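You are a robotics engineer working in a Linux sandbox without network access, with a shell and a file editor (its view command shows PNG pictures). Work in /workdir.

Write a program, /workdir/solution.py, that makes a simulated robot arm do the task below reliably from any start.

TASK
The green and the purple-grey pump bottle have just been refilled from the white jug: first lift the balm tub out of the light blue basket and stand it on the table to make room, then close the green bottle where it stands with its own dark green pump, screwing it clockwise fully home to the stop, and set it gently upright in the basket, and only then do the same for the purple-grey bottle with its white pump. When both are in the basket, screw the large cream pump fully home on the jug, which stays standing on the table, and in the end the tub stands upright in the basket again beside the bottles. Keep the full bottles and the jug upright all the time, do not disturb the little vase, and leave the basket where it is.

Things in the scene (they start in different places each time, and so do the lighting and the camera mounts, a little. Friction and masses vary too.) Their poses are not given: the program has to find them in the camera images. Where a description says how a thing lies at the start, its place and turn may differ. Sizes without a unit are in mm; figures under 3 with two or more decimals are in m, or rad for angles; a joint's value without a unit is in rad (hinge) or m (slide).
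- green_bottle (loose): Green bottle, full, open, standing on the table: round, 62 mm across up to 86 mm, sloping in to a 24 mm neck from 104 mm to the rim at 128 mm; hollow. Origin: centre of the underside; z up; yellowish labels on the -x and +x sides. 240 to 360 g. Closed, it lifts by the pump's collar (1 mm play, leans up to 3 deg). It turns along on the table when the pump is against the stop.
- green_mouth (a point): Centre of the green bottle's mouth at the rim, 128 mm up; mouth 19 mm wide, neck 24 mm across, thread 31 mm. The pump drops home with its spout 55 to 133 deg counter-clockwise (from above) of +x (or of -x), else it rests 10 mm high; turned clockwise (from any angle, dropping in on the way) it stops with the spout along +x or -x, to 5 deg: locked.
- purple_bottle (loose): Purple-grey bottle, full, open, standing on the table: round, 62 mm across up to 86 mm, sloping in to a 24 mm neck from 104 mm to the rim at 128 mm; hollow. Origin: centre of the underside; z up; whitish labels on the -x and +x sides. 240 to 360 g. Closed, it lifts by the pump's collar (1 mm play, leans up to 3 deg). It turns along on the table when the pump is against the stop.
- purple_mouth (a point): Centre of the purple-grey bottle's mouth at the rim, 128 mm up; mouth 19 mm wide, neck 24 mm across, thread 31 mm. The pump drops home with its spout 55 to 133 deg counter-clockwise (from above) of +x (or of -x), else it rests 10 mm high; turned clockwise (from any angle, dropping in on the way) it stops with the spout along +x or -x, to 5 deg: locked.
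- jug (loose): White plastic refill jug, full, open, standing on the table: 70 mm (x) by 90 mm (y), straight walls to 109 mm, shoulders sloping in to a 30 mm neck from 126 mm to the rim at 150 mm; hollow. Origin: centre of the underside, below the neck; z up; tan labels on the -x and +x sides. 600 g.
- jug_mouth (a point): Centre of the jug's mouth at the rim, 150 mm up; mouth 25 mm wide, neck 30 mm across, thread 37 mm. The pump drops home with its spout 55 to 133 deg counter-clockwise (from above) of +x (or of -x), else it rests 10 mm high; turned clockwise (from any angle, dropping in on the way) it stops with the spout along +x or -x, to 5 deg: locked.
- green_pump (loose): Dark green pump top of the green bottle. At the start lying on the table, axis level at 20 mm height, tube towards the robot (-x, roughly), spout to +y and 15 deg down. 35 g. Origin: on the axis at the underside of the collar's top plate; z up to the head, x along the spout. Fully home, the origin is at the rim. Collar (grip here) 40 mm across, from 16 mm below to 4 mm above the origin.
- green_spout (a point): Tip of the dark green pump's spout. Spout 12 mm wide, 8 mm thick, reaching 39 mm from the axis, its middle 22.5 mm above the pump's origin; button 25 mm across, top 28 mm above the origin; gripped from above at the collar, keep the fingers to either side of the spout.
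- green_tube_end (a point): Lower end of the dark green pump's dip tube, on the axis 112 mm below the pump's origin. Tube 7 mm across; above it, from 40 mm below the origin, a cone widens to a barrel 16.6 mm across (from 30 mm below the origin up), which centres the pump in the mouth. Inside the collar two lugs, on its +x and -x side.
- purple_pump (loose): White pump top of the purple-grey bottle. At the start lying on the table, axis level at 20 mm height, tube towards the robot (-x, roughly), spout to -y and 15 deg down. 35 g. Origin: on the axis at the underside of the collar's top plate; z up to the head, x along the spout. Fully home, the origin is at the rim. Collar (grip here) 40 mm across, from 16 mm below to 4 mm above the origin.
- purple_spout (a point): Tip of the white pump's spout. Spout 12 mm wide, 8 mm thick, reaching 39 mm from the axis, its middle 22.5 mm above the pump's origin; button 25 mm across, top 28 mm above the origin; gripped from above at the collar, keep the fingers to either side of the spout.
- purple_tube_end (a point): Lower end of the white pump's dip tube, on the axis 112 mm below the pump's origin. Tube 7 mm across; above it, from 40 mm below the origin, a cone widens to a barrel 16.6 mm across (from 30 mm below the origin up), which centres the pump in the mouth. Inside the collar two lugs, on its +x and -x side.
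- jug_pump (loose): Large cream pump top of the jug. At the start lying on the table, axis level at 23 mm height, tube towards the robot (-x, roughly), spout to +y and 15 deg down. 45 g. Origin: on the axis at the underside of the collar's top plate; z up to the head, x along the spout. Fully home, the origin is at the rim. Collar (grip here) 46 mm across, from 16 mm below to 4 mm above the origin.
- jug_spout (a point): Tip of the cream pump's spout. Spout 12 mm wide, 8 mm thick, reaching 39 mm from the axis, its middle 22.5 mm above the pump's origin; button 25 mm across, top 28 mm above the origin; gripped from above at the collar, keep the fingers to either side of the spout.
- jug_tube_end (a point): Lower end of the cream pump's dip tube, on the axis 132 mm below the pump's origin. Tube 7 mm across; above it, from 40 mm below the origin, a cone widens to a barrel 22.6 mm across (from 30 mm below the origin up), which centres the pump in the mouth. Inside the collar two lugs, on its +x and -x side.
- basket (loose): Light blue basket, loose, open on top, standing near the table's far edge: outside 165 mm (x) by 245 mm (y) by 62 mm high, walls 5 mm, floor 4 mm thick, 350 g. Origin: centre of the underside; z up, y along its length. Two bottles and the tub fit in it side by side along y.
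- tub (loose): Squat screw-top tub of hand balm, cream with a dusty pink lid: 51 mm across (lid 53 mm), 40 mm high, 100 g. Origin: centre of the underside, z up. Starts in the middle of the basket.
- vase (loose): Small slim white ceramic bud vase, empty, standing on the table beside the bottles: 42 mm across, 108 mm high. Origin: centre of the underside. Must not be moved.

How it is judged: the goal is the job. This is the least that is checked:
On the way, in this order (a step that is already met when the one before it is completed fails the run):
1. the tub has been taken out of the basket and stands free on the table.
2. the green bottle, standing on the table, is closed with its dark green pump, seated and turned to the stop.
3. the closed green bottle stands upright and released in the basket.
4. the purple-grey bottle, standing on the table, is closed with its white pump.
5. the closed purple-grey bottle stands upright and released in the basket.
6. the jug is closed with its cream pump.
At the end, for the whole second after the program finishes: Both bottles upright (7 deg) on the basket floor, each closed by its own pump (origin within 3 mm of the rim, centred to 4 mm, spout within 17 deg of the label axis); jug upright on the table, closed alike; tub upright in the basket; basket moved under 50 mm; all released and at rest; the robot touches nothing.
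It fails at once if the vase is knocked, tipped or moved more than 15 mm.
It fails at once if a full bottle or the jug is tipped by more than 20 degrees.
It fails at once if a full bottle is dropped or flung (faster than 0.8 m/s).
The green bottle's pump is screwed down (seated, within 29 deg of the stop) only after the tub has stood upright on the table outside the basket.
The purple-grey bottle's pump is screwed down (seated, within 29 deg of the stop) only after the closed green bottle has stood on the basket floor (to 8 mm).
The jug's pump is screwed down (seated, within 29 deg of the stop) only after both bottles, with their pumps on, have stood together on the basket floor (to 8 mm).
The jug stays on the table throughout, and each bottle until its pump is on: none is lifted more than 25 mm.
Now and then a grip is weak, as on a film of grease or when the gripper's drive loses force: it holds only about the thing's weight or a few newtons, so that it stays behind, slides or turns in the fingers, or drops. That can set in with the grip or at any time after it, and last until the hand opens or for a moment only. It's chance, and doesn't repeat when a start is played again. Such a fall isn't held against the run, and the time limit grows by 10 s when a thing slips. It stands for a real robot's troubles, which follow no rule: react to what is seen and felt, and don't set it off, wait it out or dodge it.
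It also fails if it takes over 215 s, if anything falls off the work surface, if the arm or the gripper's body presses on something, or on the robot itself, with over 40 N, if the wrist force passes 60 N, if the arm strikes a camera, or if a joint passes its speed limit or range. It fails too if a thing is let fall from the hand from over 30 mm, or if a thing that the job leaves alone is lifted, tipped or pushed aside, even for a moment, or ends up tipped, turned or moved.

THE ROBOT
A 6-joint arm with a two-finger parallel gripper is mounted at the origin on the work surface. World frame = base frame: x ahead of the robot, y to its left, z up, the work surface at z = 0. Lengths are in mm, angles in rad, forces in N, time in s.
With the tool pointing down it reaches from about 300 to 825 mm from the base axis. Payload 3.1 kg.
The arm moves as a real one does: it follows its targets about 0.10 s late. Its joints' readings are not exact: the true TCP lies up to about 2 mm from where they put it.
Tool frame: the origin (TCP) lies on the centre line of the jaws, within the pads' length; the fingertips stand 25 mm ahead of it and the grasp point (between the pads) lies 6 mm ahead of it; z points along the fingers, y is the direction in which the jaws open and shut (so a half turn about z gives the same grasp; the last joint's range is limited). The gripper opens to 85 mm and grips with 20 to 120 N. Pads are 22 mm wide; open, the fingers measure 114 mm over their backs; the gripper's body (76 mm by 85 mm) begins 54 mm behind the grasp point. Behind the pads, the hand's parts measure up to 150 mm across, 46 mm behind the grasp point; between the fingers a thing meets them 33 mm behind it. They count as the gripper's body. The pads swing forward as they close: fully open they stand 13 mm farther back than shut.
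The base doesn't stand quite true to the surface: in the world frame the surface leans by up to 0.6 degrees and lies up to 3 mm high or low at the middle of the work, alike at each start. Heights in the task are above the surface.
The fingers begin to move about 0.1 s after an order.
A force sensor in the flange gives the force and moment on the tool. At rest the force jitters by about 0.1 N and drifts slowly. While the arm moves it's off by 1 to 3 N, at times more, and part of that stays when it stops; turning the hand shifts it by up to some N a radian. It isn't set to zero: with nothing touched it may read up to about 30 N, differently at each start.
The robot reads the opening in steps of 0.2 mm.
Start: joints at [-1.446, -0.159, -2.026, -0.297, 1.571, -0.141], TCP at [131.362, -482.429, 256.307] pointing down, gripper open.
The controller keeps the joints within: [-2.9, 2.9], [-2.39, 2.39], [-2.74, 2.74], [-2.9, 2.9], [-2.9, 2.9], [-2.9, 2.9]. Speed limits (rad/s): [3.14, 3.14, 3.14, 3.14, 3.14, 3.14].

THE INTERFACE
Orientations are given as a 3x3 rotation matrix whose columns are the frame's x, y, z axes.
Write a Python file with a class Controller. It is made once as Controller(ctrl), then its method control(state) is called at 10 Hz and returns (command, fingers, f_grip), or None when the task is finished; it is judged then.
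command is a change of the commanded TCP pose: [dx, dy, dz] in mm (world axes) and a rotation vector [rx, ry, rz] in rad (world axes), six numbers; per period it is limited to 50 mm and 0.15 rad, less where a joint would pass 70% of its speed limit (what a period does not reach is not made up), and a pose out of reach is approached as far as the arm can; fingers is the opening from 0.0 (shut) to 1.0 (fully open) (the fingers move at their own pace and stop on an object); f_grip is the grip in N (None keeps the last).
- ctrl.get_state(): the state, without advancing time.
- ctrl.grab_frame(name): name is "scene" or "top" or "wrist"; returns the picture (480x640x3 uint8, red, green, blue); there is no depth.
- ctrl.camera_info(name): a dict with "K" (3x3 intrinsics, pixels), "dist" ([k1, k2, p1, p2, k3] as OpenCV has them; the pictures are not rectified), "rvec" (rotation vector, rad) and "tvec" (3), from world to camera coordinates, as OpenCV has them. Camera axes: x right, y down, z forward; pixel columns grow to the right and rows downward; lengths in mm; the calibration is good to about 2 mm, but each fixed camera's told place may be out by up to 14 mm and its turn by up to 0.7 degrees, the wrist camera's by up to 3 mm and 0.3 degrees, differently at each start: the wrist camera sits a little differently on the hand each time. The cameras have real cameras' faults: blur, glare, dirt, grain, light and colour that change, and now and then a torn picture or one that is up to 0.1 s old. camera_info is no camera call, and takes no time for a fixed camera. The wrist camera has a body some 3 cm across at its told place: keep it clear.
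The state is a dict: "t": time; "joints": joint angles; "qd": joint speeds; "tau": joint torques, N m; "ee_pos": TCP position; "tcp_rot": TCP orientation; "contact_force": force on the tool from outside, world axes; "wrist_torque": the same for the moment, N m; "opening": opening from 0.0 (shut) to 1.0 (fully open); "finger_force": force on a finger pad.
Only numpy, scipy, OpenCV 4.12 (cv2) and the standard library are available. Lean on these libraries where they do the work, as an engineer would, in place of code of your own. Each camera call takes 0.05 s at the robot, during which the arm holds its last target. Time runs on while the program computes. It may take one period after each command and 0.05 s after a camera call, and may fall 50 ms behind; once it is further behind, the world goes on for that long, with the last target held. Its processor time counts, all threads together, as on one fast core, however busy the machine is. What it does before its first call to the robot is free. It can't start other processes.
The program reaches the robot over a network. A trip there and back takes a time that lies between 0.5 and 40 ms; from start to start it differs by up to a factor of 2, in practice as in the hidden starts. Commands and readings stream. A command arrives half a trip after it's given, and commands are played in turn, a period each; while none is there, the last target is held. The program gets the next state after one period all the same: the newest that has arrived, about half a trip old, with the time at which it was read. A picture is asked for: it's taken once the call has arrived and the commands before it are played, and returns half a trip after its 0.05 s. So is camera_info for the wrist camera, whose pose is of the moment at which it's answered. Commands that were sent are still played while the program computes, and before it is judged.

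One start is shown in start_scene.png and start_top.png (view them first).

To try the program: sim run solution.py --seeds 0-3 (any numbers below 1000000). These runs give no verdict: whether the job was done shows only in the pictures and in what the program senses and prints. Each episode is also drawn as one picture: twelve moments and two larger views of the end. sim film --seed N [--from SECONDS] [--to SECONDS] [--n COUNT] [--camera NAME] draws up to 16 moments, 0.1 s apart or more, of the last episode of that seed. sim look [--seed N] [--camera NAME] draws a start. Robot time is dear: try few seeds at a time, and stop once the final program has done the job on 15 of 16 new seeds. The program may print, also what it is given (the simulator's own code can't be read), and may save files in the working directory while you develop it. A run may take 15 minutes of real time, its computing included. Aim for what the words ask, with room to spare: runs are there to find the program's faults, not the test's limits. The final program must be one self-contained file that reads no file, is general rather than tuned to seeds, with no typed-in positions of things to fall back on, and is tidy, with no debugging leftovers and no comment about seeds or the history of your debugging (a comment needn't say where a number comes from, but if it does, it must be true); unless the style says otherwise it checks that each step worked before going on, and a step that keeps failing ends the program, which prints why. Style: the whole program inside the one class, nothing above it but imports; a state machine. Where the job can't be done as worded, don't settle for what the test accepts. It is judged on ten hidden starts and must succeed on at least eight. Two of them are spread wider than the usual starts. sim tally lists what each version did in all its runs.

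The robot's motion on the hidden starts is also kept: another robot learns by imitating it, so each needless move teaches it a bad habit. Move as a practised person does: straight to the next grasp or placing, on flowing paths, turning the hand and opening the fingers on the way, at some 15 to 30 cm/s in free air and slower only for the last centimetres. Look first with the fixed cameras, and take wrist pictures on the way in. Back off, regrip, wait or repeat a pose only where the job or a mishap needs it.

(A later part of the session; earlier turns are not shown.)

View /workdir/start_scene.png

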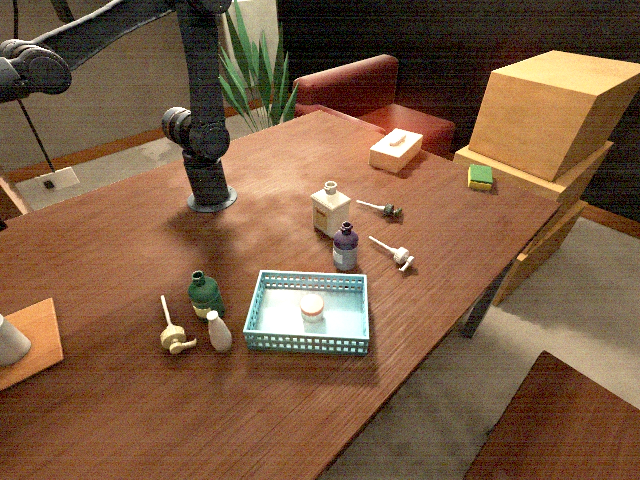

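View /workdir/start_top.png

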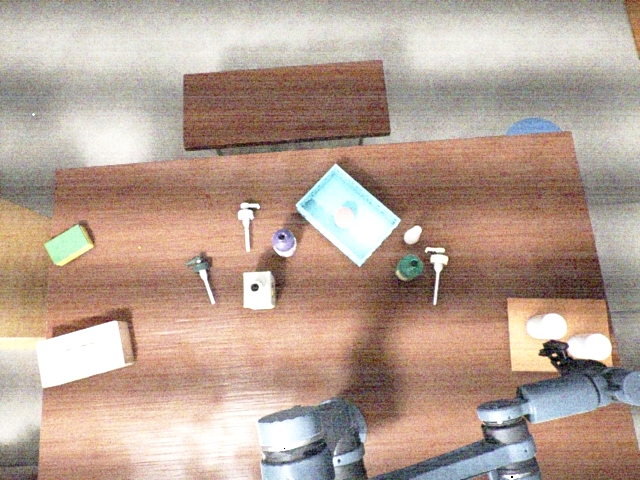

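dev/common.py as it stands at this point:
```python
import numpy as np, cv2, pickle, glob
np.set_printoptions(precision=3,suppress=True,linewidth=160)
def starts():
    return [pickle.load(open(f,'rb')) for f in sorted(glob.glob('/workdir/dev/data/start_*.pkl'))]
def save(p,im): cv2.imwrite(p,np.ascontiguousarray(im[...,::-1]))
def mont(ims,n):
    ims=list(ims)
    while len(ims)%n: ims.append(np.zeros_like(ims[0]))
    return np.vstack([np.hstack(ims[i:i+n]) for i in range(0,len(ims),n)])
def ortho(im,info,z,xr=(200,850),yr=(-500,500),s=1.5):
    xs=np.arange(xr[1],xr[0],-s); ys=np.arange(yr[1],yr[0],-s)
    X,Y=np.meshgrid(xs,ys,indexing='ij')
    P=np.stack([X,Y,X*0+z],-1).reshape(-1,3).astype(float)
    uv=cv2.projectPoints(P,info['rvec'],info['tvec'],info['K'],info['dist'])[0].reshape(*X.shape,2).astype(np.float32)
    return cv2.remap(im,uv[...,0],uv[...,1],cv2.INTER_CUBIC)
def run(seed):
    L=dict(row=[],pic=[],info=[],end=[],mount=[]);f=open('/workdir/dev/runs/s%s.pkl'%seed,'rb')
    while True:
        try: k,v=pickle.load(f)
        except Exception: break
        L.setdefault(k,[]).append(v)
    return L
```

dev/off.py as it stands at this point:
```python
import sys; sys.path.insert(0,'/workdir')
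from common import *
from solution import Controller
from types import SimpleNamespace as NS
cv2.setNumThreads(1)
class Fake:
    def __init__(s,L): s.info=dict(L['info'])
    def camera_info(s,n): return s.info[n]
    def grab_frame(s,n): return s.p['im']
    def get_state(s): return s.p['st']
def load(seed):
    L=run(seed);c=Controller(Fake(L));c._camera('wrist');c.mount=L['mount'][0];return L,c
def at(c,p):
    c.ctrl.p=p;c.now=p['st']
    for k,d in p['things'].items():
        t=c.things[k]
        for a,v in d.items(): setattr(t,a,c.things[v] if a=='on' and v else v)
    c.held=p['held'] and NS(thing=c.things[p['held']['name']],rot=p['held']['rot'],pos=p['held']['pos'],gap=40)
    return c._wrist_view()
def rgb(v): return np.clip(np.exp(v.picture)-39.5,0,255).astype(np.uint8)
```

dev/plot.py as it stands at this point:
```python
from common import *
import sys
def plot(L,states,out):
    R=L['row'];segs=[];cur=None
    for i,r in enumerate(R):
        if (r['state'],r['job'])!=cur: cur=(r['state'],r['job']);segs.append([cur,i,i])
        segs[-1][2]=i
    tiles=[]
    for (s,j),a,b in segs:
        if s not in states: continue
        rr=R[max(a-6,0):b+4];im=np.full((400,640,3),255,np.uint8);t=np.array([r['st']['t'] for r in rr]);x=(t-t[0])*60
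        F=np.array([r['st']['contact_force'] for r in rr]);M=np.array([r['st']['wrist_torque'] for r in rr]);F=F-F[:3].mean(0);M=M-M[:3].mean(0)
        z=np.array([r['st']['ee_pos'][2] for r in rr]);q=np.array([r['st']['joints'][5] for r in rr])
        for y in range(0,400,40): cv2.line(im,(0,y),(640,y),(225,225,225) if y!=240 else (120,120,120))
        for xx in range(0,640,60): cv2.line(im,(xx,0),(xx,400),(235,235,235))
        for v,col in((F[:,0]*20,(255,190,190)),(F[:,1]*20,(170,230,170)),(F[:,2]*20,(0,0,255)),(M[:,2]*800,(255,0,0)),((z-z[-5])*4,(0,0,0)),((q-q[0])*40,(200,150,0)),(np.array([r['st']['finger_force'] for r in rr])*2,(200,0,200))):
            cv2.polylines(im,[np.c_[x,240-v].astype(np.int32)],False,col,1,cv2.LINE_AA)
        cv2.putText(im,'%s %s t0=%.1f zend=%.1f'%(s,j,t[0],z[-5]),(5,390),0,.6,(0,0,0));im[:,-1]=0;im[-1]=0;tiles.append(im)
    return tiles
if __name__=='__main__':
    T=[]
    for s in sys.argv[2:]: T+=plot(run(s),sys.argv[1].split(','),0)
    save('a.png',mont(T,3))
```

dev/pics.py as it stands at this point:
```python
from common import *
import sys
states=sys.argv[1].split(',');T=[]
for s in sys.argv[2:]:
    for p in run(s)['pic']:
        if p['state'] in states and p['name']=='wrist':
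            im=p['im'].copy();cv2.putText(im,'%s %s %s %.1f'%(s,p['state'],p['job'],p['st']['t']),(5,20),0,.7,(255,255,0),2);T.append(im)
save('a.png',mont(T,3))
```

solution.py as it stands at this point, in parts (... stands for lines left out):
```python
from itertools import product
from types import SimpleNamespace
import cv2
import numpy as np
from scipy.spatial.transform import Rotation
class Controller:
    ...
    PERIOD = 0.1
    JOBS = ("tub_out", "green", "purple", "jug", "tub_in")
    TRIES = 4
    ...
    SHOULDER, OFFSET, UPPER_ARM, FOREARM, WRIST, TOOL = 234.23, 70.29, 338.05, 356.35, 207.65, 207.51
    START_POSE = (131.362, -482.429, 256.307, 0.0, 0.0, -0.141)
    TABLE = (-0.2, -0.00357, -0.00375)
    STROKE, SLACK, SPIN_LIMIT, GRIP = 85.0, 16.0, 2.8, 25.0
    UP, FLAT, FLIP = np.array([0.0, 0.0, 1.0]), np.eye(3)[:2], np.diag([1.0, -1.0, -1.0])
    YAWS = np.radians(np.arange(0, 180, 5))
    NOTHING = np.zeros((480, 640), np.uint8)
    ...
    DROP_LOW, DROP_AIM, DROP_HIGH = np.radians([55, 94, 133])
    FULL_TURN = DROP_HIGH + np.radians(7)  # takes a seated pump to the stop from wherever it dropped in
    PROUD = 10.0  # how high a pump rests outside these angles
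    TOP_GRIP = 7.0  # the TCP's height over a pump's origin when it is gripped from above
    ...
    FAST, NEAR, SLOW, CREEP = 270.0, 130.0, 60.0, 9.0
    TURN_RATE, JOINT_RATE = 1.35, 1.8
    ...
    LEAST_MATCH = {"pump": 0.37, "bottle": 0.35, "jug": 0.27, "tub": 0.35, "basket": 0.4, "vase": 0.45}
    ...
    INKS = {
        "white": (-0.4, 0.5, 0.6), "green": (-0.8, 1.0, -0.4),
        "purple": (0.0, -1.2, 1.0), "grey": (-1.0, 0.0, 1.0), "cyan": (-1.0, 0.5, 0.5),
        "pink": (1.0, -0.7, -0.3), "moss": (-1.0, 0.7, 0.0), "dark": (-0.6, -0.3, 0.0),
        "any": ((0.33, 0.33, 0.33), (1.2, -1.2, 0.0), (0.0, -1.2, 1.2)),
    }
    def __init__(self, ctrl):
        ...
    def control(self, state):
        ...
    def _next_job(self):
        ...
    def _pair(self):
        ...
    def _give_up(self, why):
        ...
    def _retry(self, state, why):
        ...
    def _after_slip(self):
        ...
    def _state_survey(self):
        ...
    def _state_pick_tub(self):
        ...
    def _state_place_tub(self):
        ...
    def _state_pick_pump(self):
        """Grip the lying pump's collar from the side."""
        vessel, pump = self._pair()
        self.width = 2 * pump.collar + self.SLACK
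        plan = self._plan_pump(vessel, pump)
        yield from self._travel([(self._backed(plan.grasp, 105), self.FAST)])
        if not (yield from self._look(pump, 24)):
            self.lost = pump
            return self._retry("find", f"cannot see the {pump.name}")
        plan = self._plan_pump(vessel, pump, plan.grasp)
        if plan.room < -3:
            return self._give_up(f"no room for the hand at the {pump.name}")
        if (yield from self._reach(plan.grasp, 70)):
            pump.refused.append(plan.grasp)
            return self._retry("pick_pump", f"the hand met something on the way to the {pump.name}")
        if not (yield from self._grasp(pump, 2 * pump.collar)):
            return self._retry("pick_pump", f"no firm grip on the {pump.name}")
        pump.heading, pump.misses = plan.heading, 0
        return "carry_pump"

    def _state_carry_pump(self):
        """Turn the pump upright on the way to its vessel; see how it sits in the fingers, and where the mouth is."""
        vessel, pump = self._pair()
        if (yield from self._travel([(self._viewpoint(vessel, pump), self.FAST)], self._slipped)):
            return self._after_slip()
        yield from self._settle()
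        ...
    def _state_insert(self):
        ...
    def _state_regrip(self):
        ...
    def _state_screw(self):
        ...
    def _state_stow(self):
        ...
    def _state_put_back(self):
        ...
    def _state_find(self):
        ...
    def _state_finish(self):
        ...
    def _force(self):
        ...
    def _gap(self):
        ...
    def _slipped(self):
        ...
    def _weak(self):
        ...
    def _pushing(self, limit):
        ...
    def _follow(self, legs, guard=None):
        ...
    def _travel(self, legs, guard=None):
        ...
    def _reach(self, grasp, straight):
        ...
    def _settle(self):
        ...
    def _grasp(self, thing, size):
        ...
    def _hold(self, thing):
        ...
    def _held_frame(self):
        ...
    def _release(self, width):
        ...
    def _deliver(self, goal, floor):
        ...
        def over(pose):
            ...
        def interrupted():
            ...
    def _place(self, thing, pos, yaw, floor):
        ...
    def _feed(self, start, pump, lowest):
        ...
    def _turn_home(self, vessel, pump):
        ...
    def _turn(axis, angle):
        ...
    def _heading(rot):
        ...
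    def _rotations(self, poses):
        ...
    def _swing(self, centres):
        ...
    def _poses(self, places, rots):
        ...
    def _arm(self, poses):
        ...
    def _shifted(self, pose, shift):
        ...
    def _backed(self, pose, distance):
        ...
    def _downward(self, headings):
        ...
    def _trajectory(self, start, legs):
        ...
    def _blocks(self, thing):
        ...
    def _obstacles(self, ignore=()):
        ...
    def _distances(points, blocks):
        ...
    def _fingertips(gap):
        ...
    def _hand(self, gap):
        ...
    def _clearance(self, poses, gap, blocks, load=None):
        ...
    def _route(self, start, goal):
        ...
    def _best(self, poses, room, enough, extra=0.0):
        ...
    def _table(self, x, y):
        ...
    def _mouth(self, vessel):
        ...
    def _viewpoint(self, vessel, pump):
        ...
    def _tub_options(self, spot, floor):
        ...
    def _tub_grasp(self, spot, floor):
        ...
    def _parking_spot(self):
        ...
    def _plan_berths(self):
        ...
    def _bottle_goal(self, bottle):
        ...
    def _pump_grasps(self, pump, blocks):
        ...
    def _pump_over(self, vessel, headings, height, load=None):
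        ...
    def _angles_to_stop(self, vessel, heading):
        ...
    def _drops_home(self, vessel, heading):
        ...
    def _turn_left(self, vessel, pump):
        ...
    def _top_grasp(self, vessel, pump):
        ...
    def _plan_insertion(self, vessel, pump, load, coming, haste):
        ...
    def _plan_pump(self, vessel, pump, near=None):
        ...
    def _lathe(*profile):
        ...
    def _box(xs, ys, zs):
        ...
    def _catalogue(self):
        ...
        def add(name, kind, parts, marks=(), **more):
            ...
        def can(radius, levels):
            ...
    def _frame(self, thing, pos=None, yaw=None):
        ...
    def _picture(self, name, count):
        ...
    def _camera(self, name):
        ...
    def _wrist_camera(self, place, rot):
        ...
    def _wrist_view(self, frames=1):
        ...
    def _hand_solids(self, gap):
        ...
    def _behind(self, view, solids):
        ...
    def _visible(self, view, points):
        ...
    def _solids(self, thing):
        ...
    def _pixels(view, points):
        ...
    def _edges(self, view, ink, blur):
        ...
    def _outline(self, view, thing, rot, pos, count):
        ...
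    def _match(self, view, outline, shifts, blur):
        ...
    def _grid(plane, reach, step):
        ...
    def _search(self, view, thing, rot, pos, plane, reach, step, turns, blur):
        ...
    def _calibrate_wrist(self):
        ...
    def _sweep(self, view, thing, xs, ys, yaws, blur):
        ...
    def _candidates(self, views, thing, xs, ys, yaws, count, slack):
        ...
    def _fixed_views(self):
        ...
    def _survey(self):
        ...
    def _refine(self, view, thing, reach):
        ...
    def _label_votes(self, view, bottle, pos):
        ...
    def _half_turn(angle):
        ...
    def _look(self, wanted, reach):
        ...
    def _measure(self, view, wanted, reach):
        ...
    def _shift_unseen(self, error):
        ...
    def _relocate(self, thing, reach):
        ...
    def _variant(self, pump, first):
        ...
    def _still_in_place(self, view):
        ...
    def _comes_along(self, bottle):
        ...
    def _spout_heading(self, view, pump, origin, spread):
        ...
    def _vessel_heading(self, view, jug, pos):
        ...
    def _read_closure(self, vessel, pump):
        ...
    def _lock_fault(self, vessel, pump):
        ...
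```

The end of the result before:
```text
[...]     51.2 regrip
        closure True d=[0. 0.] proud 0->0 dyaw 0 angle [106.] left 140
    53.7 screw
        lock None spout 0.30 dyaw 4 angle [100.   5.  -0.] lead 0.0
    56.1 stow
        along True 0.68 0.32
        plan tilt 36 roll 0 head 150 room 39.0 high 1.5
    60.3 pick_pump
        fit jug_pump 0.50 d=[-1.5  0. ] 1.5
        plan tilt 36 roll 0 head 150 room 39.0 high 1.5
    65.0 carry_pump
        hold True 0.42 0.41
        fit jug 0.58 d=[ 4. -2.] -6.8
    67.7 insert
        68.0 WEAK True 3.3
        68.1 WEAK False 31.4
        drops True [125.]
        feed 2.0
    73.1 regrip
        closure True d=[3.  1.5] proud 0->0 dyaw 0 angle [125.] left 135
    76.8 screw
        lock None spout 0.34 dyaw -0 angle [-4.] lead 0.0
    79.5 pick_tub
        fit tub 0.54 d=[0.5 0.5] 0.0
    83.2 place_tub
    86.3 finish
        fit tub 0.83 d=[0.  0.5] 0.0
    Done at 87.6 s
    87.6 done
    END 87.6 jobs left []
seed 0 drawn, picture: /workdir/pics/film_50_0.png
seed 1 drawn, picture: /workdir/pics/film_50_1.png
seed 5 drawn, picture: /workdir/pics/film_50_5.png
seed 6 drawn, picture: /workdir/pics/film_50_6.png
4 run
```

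```bash
cd /workdir/dev; cat > u6.py <<'E'
from common import *
import sys
T=[]
for s in sys.argv[1:]:
    L=run(s)
    for p in L['pic']:
        if p['name']=='wrist' and p['job']=='jug' and p['state'] in('regrip','screw','carry_pump'):
            im=p['im'].copy();cv2.putText(im,'%s %s %s %.1f'%(s,p['state'],p['job'],p['st']['t']),(5,20),0,.7,(255,255,0),2);T.append(im)
    if len(T)%3: T.append(L['end'][2])
save('a.png',mont(T,3))
E
python3 u6.py 0 1 6; python3 - <<'E'
from common import *
T=[]
for s in (1,5,6):
    e=run(s)['end'];T+=[e[0],e[1],e[2]]
save('b.png',mont(T,3))
E
```

View /workdir/dev/a.png

View /workdir/dev/b.png

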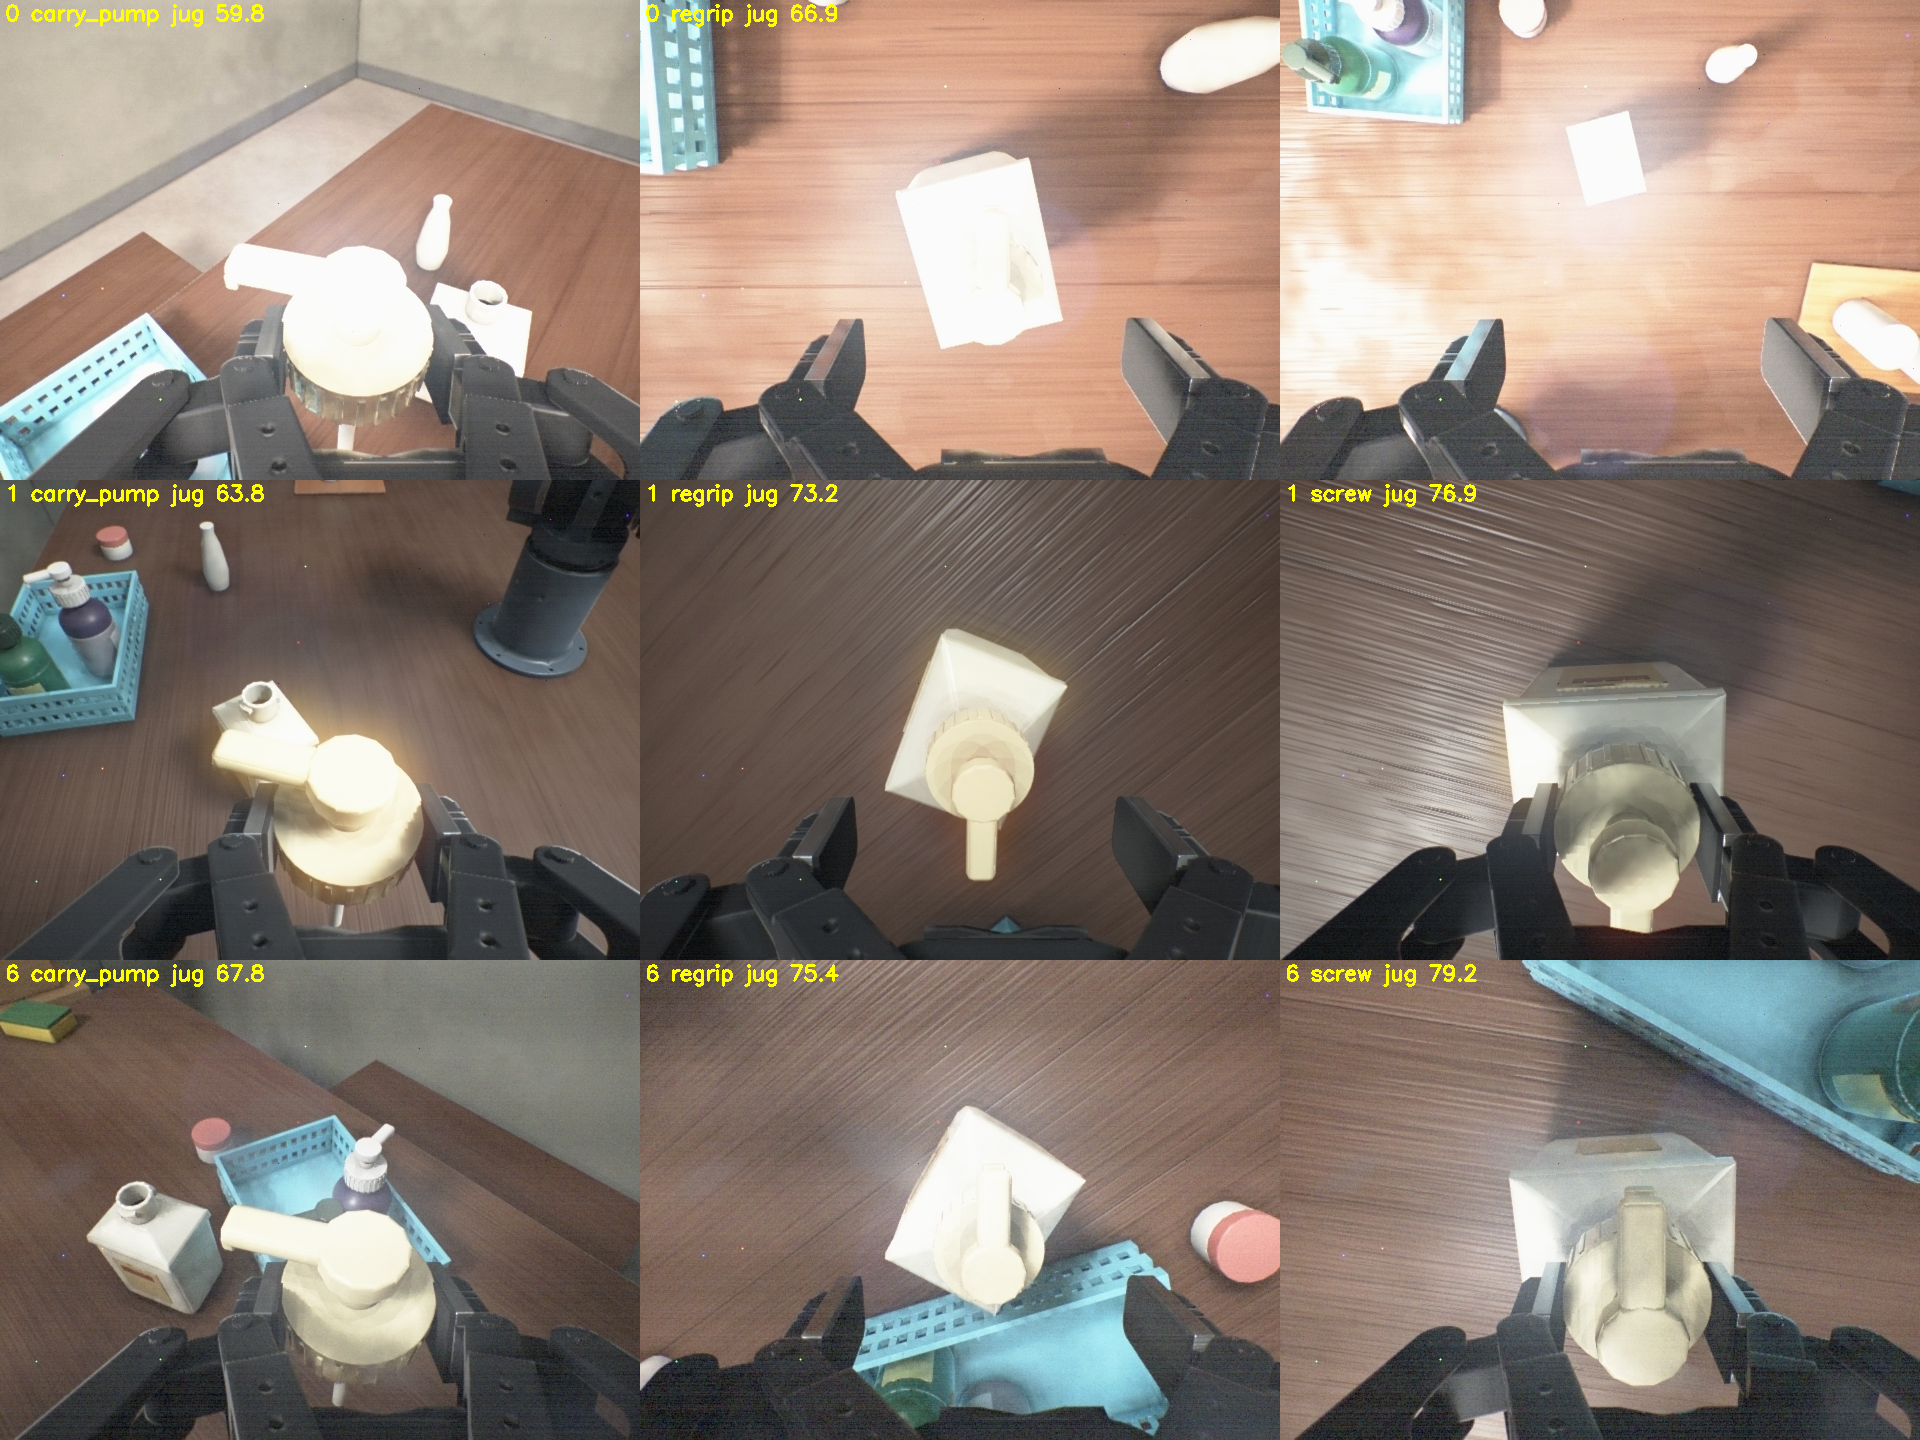

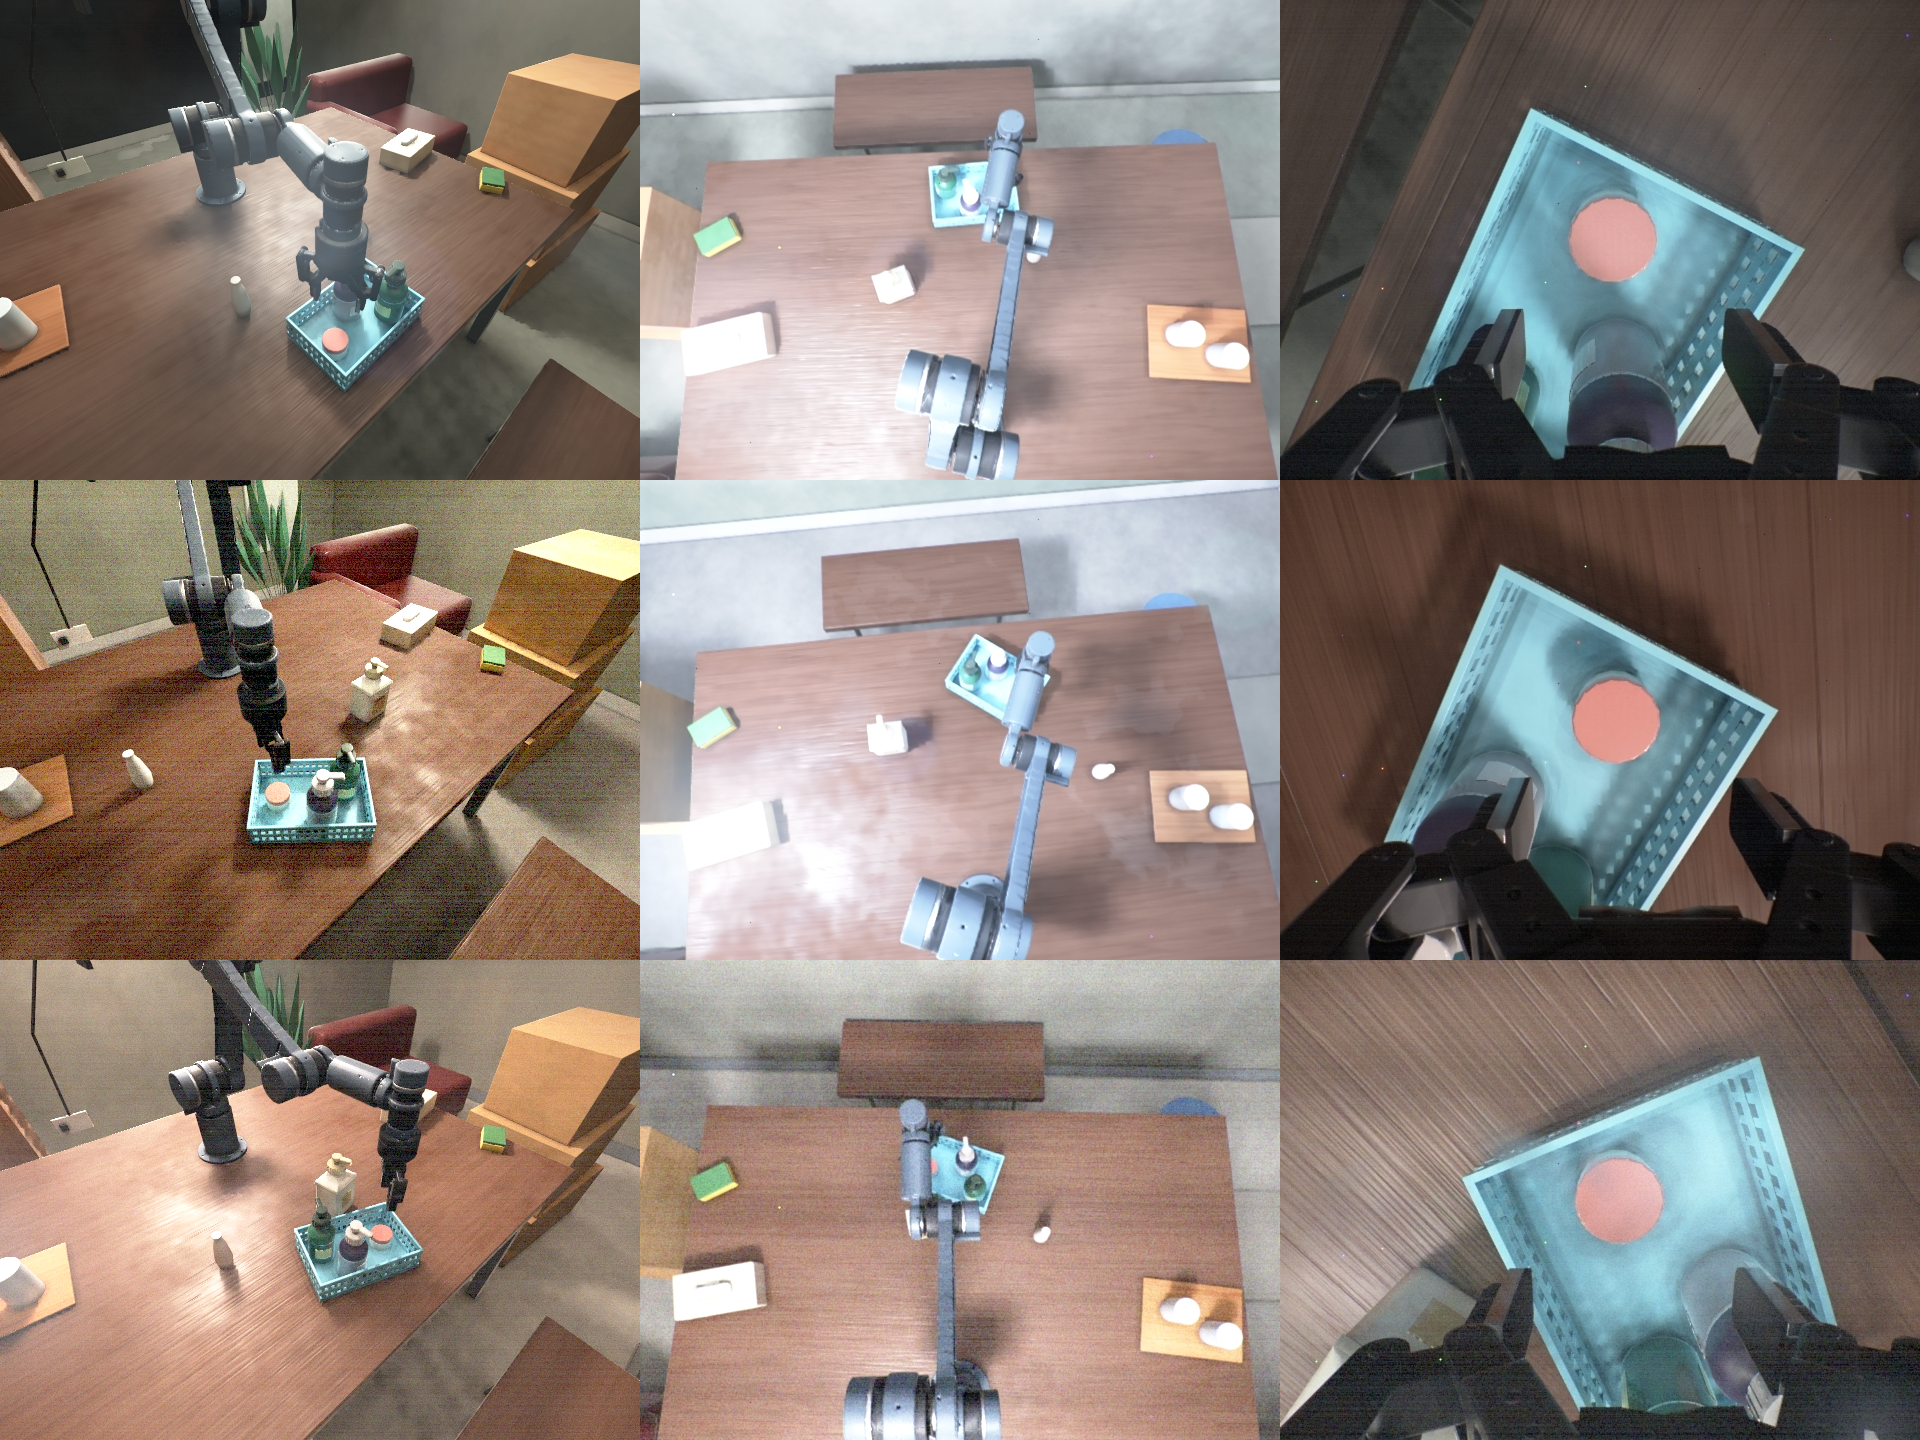

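```bash
cd /workdir/dev; cat > u7.py <<'E'
from off import *
T=[]
for s in (1,5,6,4):
    L,c=load(s)
    for p in L['pic']:
        if p['name']=='wrist' and p['job']=='tub_in' and p['state']=='pick_tub':
            v=at(c,p);t=c.things['tub'];sc,pos,_=c._refine(v,t,10);im=rgb(v)
            for ink,pts,_ in c._outline(v,t,*c._frame(t,pos),110):
                for u in c._pixels(v,pts): cv2.circle(im,tuple(u.round().astype(int)),1,(0,255,0),-1)
            cv2.putText(im,'%d %.2f'%(s,sc),(5,20),0,.7,(255,255,0),2);T.append(im)
save('a.png',mont(T,2))
for r in run(5)['row']:
    if 14.8<r['st']['t']<18: print('%.1f'%r['st']['t'],round(r['st']['finger_force'],1),round(r['st']['opening']*85,1),end=' | ')
E
python3 u7.py; python3 plot.py insert,screw 1 5 6; cp a.png b.png; python3 u7.py >/dev/null
```

View /workdir/dev/a.png

View /workdir/dev/b.png

```text
14.9 0.0 45.4 | 15.0 25.1 38.9 | 15.1 25.2 38.9 | 15.2 25.2 38.9 | 15.3 25.1 38.9 | 15.4 25.1 38.9 | 15.5 25.2 38.9 | 15.6 25.2 38.9 | 15.7 25.2 38.9 | 15.8 25.2 38.9 | 15.9 25.2 38.9 | 16.0 25.2 38.9 | 16.1 25.1 38.9 | 16.2 25.1 38.9 | 16.3 25.2 38.9 | 16.4 27.7 38.5 | 16.5 27.7 38.5 | 16.6 20.4 38.7 | 16.7 20.2 38.7 | 16.8 20.2 38.7 | 16.9 20.2 38.7 | 17.0 20.2 38.7 | 17.1 20.2 38.7 | 17.2 20.2 38.7 | 17.3 20.2 38.7 | 17.4 20.2 38.7 | 17.5 20.2 38.7 | 17.6 20.2 38.7 | 17.7 20.2 38.7 | 17.8 20.2 38.7 | 17.9 20.2 38.7 |
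```

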